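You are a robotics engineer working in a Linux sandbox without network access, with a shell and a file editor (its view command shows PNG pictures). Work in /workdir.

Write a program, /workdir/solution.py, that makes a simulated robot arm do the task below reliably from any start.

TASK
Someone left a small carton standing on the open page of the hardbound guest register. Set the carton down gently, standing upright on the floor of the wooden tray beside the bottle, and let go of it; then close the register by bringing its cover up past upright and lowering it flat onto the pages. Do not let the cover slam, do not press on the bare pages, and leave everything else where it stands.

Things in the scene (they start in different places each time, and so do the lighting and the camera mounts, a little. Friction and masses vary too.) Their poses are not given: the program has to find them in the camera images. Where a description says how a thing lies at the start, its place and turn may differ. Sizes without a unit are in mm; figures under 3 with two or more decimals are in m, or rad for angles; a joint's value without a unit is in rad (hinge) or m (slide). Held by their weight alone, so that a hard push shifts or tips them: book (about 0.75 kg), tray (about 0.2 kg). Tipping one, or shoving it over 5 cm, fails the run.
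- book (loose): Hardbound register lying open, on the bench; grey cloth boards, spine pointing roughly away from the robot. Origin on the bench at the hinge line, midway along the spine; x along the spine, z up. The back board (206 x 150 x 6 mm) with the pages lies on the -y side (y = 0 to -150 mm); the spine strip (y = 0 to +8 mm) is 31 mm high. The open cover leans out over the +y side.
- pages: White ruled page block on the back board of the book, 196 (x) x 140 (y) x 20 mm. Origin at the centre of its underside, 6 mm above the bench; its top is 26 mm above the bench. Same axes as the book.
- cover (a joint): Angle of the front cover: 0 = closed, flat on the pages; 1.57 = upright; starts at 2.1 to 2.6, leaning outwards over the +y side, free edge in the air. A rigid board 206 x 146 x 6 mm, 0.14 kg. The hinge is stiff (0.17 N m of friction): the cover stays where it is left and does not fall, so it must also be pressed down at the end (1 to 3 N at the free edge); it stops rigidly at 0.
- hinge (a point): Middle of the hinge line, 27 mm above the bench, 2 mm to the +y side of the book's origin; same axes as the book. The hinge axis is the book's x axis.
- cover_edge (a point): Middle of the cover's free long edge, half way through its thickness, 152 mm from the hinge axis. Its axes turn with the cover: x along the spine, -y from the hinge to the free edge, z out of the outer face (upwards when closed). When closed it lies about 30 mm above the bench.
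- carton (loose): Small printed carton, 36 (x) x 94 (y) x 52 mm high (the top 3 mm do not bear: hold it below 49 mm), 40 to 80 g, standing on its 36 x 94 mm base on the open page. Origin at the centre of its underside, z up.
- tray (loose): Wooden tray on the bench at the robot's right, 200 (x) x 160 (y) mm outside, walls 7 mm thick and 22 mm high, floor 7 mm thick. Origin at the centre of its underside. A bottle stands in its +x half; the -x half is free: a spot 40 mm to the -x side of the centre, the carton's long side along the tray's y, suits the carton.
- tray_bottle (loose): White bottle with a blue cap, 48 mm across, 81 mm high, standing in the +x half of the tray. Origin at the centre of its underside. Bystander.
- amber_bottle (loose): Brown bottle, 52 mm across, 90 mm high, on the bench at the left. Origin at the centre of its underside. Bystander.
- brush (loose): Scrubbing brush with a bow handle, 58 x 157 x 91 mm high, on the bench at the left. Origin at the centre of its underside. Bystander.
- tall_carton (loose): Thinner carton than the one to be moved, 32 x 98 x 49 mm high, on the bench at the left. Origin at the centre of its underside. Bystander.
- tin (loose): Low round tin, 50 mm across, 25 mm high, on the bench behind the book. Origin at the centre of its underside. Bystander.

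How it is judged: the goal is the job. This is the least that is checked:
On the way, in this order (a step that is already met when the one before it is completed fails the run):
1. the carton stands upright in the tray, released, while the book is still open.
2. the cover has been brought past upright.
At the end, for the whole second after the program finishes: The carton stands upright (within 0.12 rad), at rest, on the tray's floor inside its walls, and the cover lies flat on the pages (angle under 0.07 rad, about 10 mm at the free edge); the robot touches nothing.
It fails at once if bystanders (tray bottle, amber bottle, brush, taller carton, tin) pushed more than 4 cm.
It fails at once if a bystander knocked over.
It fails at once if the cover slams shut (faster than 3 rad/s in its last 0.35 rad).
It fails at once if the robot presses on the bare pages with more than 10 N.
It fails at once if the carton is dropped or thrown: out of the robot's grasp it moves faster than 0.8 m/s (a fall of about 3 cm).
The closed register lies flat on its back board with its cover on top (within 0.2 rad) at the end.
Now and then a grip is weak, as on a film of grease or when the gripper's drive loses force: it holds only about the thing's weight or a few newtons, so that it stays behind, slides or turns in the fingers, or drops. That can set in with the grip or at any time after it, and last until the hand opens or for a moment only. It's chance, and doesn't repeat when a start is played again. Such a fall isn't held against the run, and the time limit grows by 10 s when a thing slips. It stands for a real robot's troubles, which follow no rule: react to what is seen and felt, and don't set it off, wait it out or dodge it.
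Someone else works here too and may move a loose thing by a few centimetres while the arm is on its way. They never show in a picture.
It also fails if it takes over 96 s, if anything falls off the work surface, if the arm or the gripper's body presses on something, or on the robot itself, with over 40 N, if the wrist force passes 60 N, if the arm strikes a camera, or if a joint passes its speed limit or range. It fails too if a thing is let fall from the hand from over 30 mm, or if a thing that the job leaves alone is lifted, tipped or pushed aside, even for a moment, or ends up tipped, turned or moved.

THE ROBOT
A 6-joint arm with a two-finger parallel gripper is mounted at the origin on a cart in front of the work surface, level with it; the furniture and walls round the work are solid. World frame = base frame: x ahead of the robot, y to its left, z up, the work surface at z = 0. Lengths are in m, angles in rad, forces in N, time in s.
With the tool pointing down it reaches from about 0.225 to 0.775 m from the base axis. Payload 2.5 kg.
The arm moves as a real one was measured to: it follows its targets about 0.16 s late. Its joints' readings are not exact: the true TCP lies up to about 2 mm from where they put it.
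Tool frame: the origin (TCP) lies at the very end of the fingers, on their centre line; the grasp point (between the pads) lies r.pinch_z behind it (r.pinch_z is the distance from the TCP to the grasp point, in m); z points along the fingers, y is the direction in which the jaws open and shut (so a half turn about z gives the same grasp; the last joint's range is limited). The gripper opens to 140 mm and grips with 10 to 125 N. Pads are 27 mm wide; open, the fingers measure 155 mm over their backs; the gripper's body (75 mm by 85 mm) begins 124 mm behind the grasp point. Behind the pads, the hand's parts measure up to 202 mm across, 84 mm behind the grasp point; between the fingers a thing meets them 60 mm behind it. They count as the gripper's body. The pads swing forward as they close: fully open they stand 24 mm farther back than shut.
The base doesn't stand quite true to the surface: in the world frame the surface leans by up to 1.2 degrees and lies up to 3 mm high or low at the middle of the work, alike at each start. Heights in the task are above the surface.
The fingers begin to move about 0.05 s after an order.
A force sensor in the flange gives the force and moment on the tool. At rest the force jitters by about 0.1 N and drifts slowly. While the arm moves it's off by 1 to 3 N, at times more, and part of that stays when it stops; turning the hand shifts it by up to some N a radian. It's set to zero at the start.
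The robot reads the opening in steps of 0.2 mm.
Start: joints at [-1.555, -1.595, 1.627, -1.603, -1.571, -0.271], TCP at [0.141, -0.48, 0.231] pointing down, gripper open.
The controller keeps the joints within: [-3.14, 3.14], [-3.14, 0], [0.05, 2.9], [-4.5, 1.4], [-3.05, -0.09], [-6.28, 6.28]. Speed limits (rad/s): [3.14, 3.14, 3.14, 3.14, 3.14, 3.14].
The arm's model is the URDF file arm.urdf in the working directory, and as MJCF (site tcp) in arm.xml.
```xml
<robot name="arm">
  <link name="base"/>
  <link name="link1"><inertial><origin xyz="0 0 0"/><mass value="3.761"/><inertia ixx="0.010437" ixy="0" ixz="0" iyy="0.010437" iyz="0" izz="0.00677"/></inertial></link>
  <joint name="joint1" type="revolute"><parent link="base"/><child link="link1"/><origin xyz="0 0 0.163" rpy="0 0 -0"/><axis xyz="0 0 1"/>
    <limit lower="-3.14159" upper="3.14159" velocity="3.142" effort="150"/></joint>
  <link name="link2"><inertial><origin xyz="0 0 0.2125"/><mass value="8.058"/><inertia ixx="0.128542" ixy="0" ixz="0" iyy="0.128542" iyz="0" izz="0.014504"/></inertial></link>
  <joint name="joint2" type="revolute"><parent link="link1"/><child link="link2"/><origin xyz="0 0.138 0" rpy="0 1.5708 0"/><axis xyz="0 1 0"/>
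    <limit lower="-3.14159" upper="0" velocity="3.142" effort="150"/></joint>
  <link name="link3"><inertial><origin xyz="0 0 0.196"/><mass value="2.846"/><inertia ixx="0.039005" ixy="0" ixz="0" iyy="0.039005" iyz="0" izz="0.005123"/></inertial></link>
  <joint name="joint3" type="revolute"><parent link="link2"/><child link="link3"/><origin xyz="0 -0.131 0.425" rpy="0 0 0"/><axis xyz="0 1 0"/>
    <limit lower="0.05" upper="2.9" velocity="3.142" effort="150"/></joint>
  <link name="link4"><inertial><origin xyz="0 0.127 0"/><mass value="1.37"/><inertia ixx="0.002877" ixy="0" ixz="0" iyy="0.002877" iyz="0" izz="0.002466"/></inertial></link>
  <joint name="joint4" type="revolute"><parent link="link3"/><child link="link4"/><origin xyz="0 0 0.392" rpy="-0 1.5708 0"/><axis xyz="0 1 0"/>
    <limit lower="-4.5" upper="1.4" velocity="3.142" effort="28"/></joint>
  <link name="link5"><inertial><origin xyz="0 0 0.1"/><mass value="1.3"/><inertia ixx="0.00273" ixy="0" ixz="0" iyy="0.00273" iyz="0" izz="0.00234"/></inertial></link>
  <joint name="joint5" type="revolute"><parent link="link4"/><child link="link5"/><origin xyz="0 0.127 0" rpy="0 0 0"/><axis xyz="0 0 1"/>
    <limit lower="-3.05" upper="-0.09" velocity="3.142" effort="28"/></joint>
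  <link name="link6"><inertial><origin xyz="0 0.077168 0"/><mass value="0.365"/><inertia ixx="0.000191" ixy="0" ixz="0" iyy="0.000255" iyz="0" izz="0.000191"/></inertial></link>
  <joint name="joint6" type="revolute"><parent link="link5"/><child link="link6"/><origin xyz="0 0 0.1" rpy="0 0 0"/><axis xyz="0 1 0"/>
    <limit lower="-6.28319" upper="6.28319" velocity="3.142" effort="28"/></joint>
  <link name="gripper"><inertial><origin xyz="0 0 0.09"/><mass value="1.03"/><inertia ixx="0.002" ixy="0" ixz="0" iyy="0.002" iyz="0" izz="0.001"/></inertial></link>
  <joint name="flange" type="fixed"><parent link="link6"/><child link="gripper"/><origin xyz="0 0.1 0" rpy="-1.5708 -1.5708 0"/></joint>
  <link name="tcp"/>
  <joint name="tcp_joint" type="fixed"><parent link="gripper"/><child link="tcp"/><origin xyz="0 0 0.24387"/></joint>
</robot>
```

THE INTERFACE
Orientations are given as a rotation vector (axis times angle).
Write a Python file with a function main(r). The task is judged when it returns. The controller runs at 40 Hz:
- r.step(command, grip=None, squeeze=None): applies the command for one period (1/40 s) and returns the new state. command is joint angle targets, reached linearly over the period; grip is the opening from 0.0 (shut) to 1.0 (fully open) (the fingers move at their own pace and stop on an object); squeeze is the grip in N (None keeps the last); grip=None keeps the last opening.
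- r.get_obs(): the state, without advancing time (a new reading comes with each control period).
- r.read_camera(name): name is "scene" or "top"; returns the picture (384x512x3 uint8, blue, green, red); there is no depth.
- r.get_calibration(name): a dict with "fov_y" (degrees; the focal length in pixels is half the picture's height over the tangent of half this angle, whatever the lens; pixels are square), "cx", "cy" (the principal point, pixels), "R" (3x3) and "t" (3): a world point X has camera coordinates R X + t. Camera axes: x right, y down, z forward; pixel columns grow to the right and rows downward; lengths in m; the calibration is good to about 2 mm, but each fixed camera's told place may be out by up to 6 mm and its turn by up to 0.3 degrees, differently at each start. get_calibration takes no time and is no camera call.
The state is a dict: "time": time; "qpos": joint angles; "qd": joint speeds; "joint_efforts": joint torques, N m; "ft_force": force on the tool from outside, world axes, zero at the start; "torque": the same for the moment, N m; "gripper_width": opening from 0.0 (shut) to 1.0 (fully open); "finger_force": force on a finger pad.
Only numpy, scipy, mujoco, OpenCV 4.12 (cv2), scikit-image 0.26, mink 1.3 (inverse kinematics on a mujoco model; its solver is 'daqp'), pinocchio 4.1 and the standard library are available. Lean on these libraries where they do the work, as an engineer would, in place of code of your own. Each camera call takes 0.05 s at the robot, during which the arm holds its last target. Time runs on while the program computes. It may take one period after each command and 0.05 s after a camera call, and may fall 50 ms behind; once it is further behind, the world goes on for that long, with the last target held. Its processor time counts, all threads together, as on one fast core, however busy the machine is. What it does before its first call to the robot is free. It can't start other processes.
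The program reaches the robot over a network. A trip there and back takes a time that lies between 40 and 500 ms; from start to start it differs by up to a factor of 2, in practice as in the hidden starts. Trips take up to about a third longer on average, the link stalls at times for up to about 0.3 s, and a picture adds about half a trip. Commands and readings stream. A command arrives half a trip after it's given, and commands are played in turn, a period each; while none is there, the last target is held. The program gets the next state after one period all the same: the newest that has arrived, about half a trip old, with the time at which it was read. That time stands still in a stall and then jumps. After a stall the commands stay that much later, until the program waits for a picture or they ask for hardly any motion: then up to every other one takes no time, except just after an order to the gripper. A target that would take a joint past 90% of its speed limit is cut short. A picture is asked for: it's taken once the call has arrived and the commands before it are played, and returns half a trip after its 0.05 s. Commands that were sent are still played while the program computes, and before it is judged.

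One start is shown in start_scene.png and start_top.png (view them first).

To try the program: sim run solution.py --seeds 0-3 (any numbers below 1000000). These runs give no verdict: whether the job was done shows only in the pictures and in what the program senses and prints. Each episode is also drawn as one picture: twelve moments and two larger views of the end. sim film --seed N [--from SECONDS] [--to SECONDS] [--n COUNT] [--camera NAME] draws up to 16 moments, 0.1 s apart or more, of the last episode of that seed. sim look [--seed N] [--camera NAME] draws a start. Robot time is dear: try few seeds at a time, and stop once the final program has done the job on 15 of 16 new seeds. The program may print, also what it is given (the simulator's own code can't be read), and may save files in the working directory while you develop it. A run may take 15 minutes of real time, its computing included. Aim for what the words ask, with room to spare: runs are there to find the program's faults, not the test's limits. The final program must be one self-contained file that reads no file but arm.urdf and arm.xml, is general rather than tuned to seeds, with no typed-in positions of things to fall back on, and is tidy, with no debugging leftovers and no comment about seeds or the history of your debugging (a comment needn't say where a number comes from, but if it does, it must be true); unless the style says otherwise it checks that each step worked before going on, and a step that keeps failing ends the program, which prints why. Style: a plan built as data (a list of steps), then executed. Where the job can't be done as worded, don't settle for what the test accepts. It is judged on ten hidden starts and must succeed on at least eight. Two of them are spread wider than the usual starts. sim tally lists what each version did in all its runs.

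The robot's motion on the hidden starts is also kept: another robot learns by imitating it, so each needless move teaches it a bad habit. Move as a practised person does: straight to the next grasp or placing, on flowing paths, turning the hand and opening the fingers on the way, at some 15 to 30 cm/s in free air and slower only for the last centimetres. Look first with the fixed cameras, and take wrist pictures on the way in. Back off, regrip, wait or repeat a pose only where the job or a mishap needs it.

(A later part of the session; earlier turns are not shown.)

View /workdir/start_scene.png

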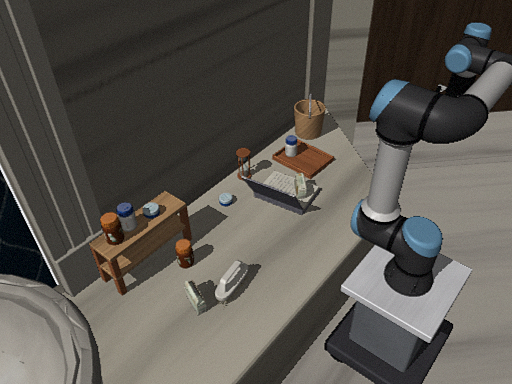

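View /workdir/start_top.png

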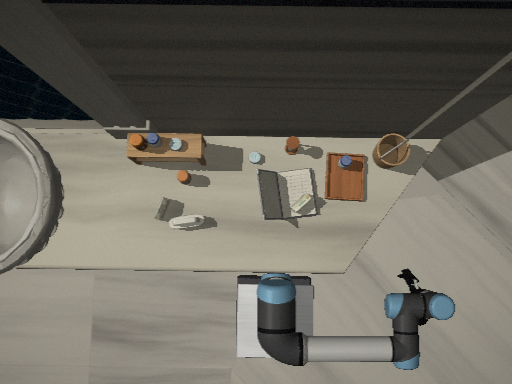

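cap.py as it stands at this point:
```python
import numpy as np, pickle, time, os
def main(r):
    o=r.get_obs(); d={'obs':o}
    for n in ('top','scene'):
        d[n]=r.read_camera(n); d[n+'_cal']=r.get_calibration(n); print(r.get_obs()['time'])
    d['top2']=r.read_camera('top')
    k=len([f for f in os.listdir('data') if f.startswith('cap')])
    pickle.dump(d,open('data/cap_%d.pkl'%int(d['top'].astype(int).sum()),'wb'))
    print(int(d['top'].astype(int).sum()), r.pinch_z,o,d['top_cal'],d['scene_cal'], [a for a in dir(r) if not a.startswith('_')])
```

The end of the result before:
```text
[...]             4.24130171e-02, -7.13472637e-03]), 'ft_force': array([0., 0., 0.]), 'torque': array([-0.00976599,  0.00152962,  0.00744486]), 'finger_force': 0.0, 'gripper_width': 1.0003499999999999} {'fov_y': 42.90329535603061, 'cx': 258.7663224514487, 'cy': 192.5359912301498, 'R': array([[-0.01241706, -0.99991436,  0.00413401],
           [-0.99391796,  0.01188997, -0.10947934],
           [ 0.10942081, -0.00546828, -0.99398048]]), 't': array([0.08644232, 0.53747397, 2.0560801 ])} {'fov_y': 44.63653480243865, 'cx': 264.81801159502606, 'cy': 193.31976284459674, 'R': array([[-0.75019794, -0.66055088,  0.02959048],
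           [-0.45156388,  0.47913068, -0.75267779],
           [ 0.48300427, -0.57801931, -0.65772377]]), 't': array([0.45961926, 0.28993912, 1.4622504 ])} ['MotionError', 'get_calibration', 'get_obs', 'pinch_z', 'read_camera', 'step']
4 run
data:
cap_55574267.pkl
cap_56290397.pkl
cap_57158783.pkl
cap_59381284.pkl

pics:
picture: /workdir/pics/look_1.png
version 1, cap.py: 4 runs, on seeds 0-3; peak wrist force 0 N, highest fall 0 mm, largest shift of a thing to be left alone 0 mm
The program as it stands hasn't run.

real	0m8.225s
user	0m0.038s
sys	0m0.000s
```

```bash
cd /workdir; sim run cap.py --seeds 4-23 > log.txt; cat > ren.py <<'E'
import re,os
m={0:57158783,1:55574267,2:59381284,3:56290397}
s=None
for l in open('log.txt'):
    a=re.match(r'seed (\d+)',l)
    if a: s=int(a.group(1))
    a=re.match(r'\s+(\d{7,}) 0.0188',l)
    if a: m[s]=int(a.group(1))
for s,k in m.items():
    if os.path.exists(f'data/cap_{k}.pkl'): os.rename(f'data/cap_{k}.pkl',f'data/s{s}.pkl')
E
python3 ren.py; ls data; grep -E '^\s+0\.[0-9]+$' log.txt | tr -d '\n'
cat > mont.py <<'E'
import pickle,cv2,numpy as np
T=[];S=[]
for s in range(24):
    d=pickle.load(open(f'data/s{s}.pkl','rb'))
    T.append(cv2.resize(d['top'][115:265,215:415],None,fx=2.5,fy=2.5,interpolation=cv2.INTER_CUBIC))
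    S.append(cv2.resize(d['scene'][100:250,190:390],None,fx=2.5,fy=2.5,interpolation=cv2.INTER_CUBIC))
for n,L in(('T',T),('S',S)):
    cv2.imwrite(f'pics/m{n}.png',np.vstack([np.hstack(L[i:i+4]) for i in range(0,24,4)]))
d=pickle.load(open('data/s0.pkl','rb'))
print(np.std(d['top'].astype(float)-d['top2']))
cv2.imwrite('pics/z.png',np.vstack([cv2.resize(d['top'][135:245,235:395],None,fx=8,fy=8,interpolation=cv2.INTER_NEAREST),cv2.resize(d['scene'][120:230,200:360],None,fx=8,fy=8,interpolation=cv2.INTER_NEAREST)]))
E
python3 mont.py
```

View /workdir/pics/mT.png

View /workdir/pics/mS.png

View /workdir/pics/z.png

```text
s0.pkl
s1.pkl
s10.pkl
s11.pkl
s12.pkl
s13.pkl
s14.pkl
s15.pkl
s16.pkl
s17.pkl
s18.pkl
s19.pkl
s2.pkl
s20.pkl
s21.pkl
s22.pkl
s23.pkl
s3.pkl
s4.pkl
s5.pkl
s6.pkl
s7.pkl
s8.pkl
s9.pkl
    0.2833    0.625    0.475    0.8833    0.275    0.6417    0.275    0.7083    0.2833    0.625    0.2333    0.5917    0.35    0.8167    0.2667    0.6    0.3417    0.8833    0.35    0.9    0.375    0.9417    0.3333    0.85    0.2833    0.625    0.2417    0.55    0.2667    0.675    0.3083    0.675    0.2833    0.6417    0.2833    0.6917    0.2667    0.6583    0.2417    0.58332.6854173891975357
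```

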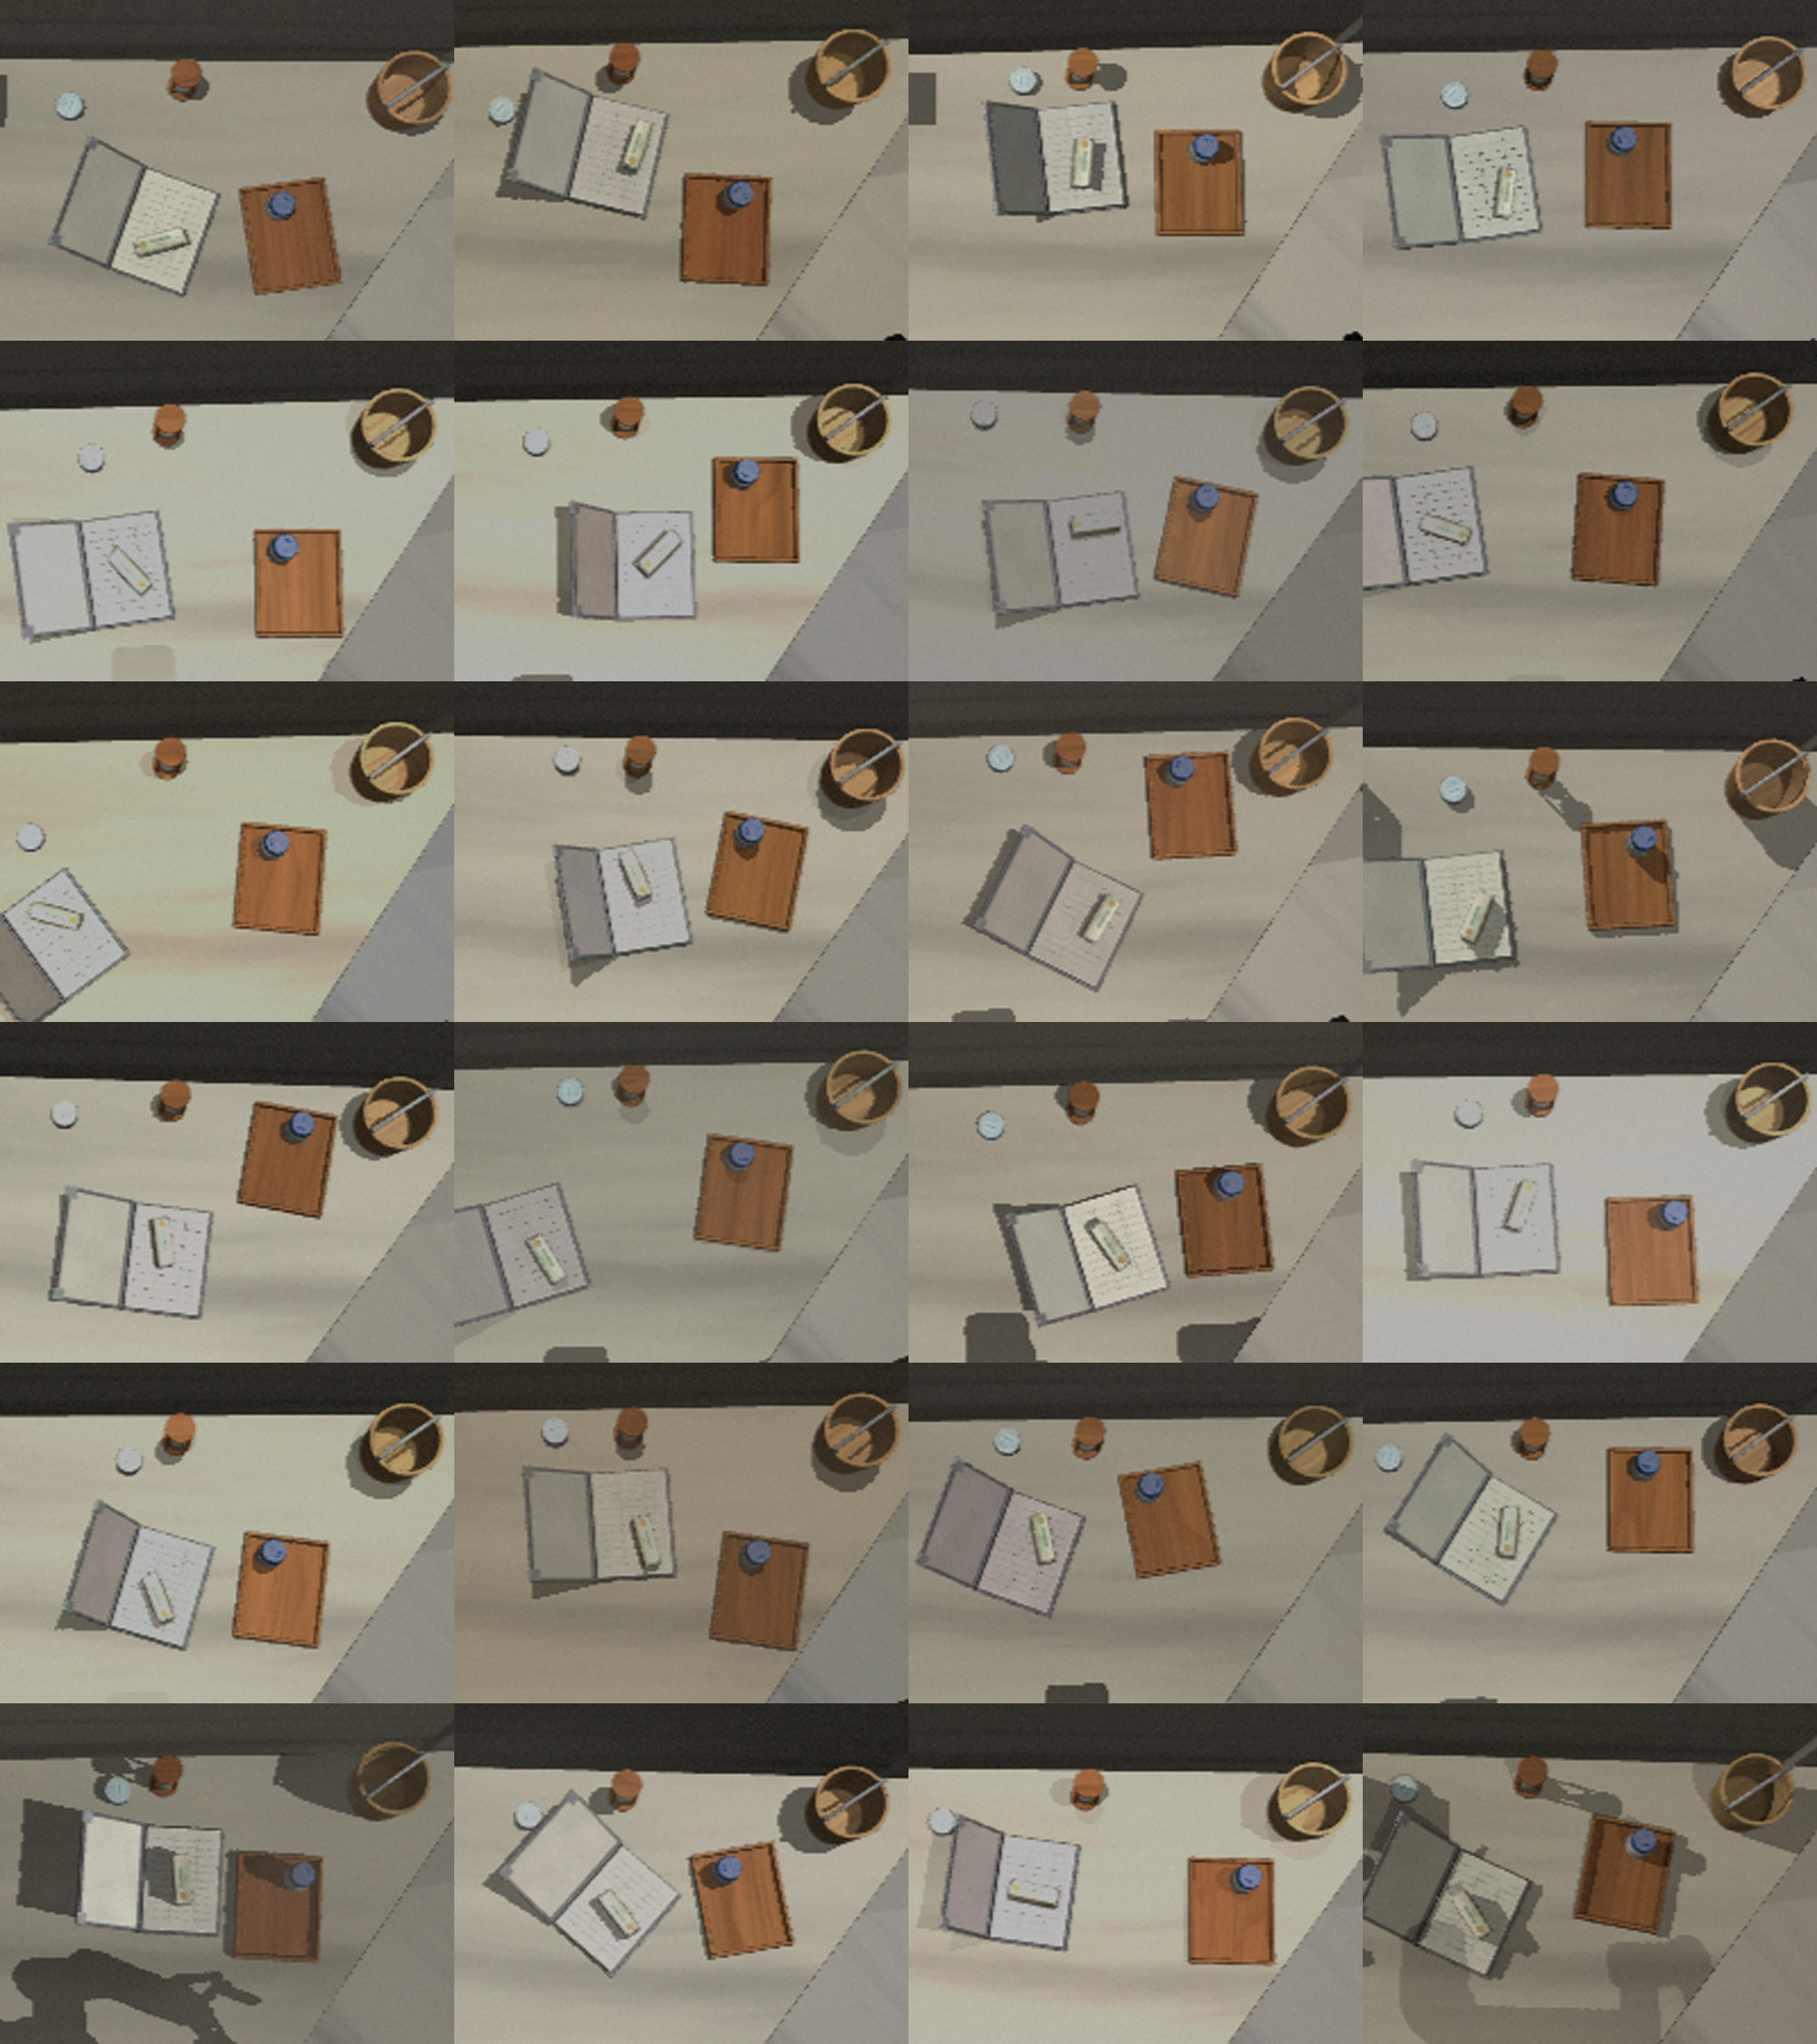

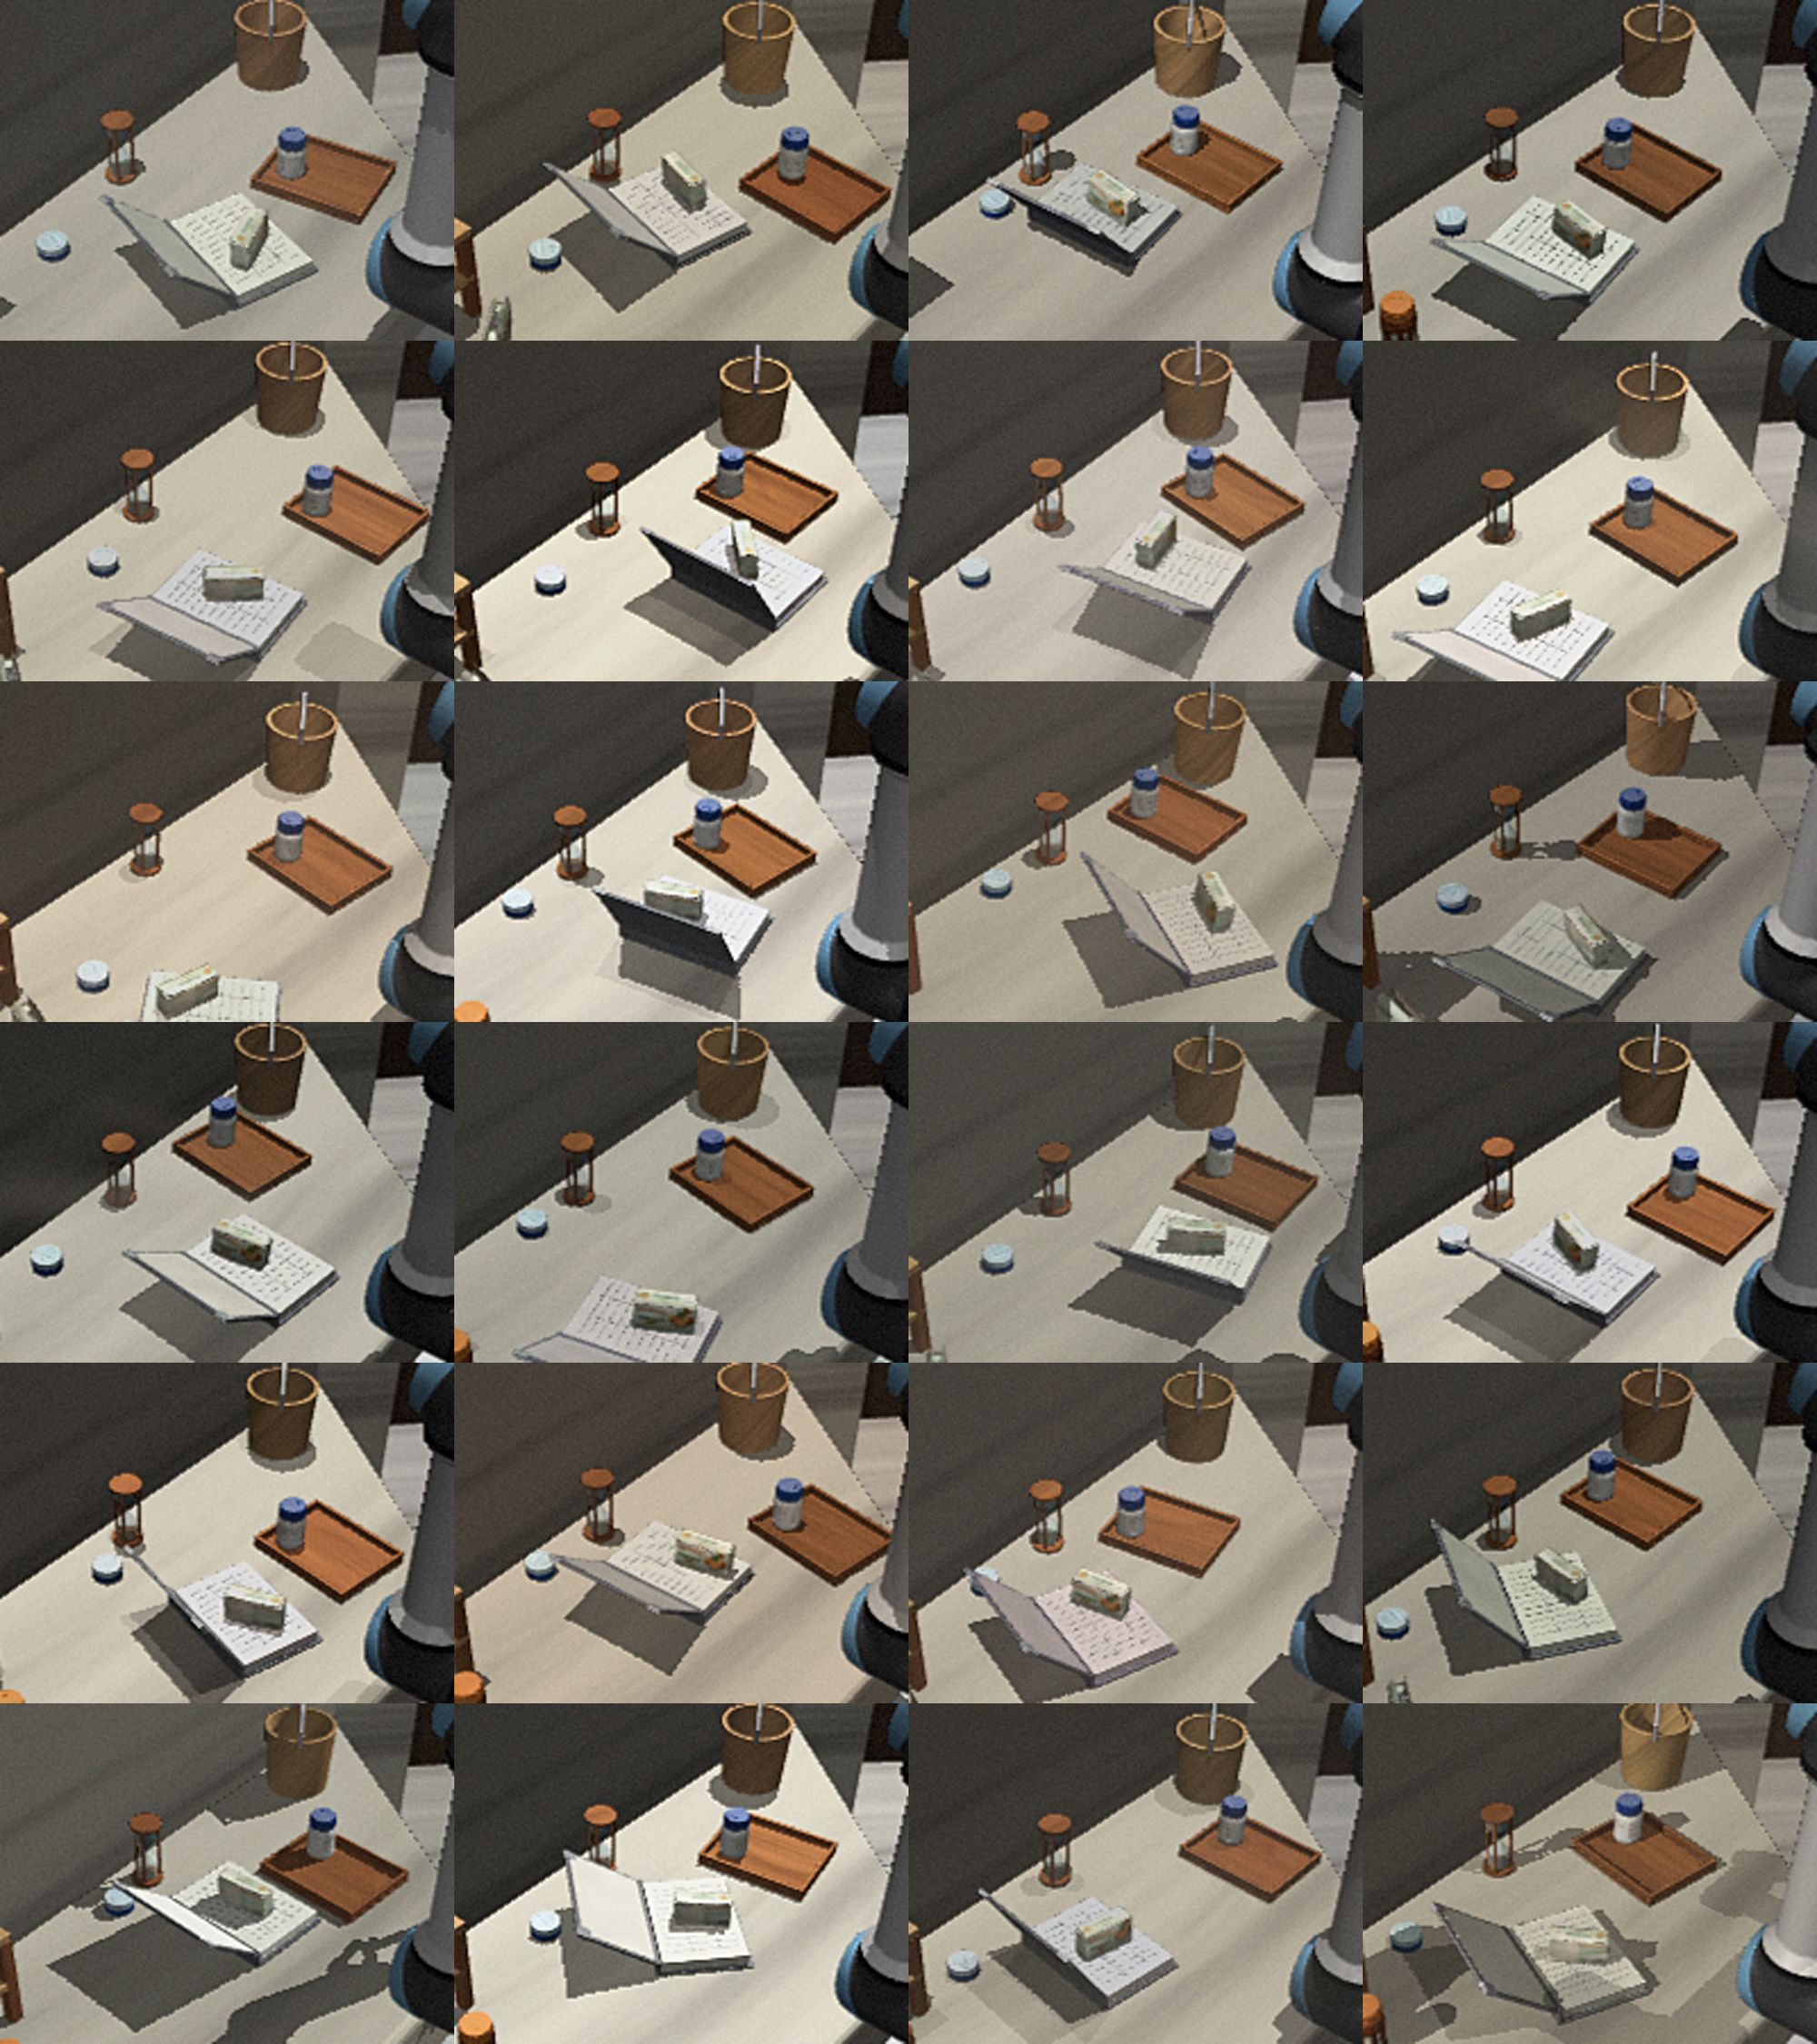

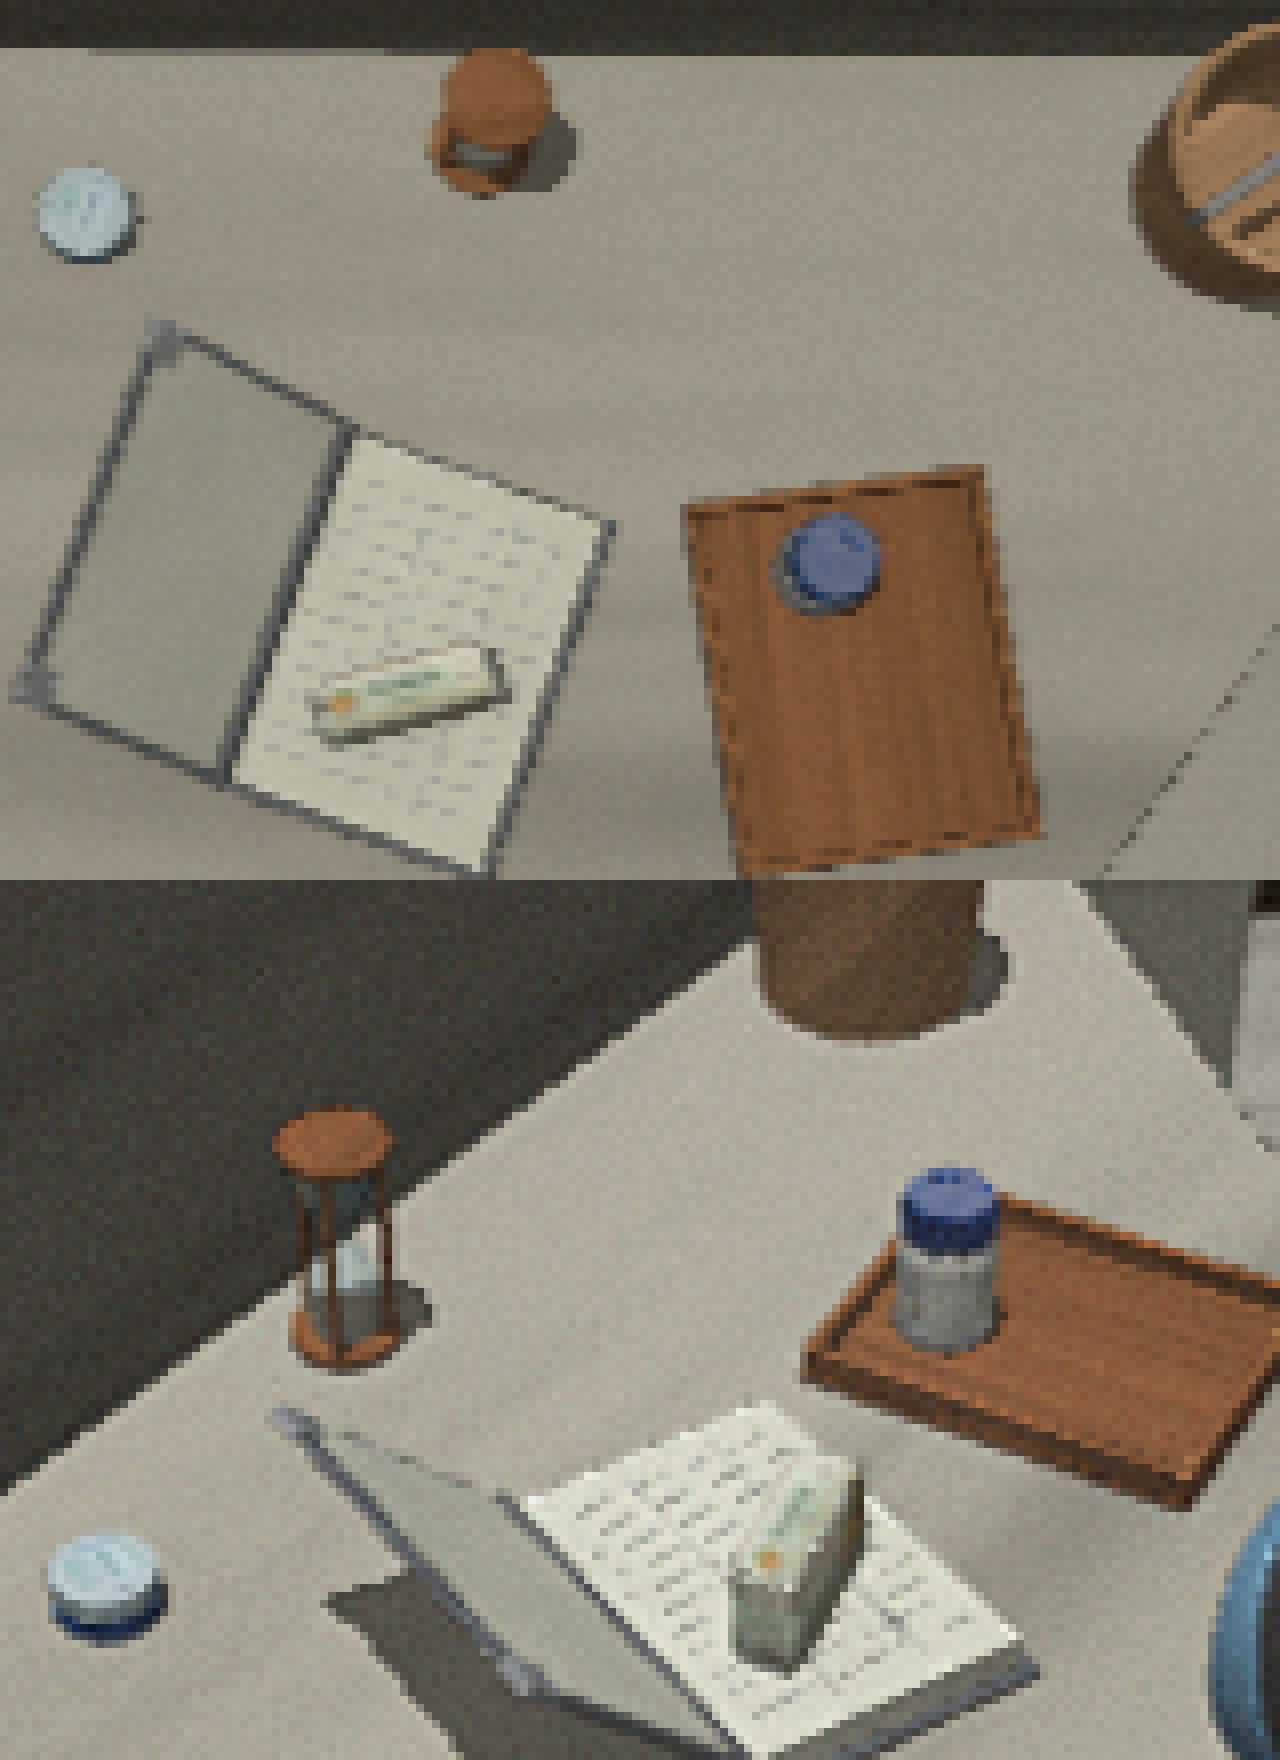

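```bash
cd /workdir; cat > feat.py <<'E'
import pickle,cv2,numpy as np
rows=[]
for s in (0,2,4,8,11,17,20,23):
    d=pickle.load(open(f'data/s{s}.pkl','rb'));row=[]
    for n,sl in(('top',np.s_[150:260,210:340]),('scene',np.s_[160:270,210:340])):
        im=d[n][sl];L=np.log(cv2.GaussianBlur(im.astype(np.float32),(0,0),.6)+8)
        y=(L[...,1]+L[...,2])/2-L[...,0]
        y=np.clip((y-np.median(y))*600+128,0,255).astype(np.uint8)
        c=cv2.morphologyEx(im,cv2.MORPH_CLOSE,np.ones((3,3)))
        row+=[im,cv2.cvtColor(y,8),c]
    rows.append(np.hstack(row))
cv2.imwrite('pics/z.png',cv2.resize(np.vstack(rows),None,fx=2.3,fy=2.3,interpolation=cv2.INTER_CUBIC))
T=[cv2.resize(pickle.load(open(f'data/s{s}.pkl','rb'))['top'][115:285,100:400],None,fx=1.5,fy=1.5) for s in range(24)]
cv2.imwrite('pics/mT.png',np.vstack([np.hstack(T[i:i+4]) for i in range(0,24,4)]))
E
python3 feat.py
```

View /workdir/pics/z.png

View /workdir/pics/mT.png

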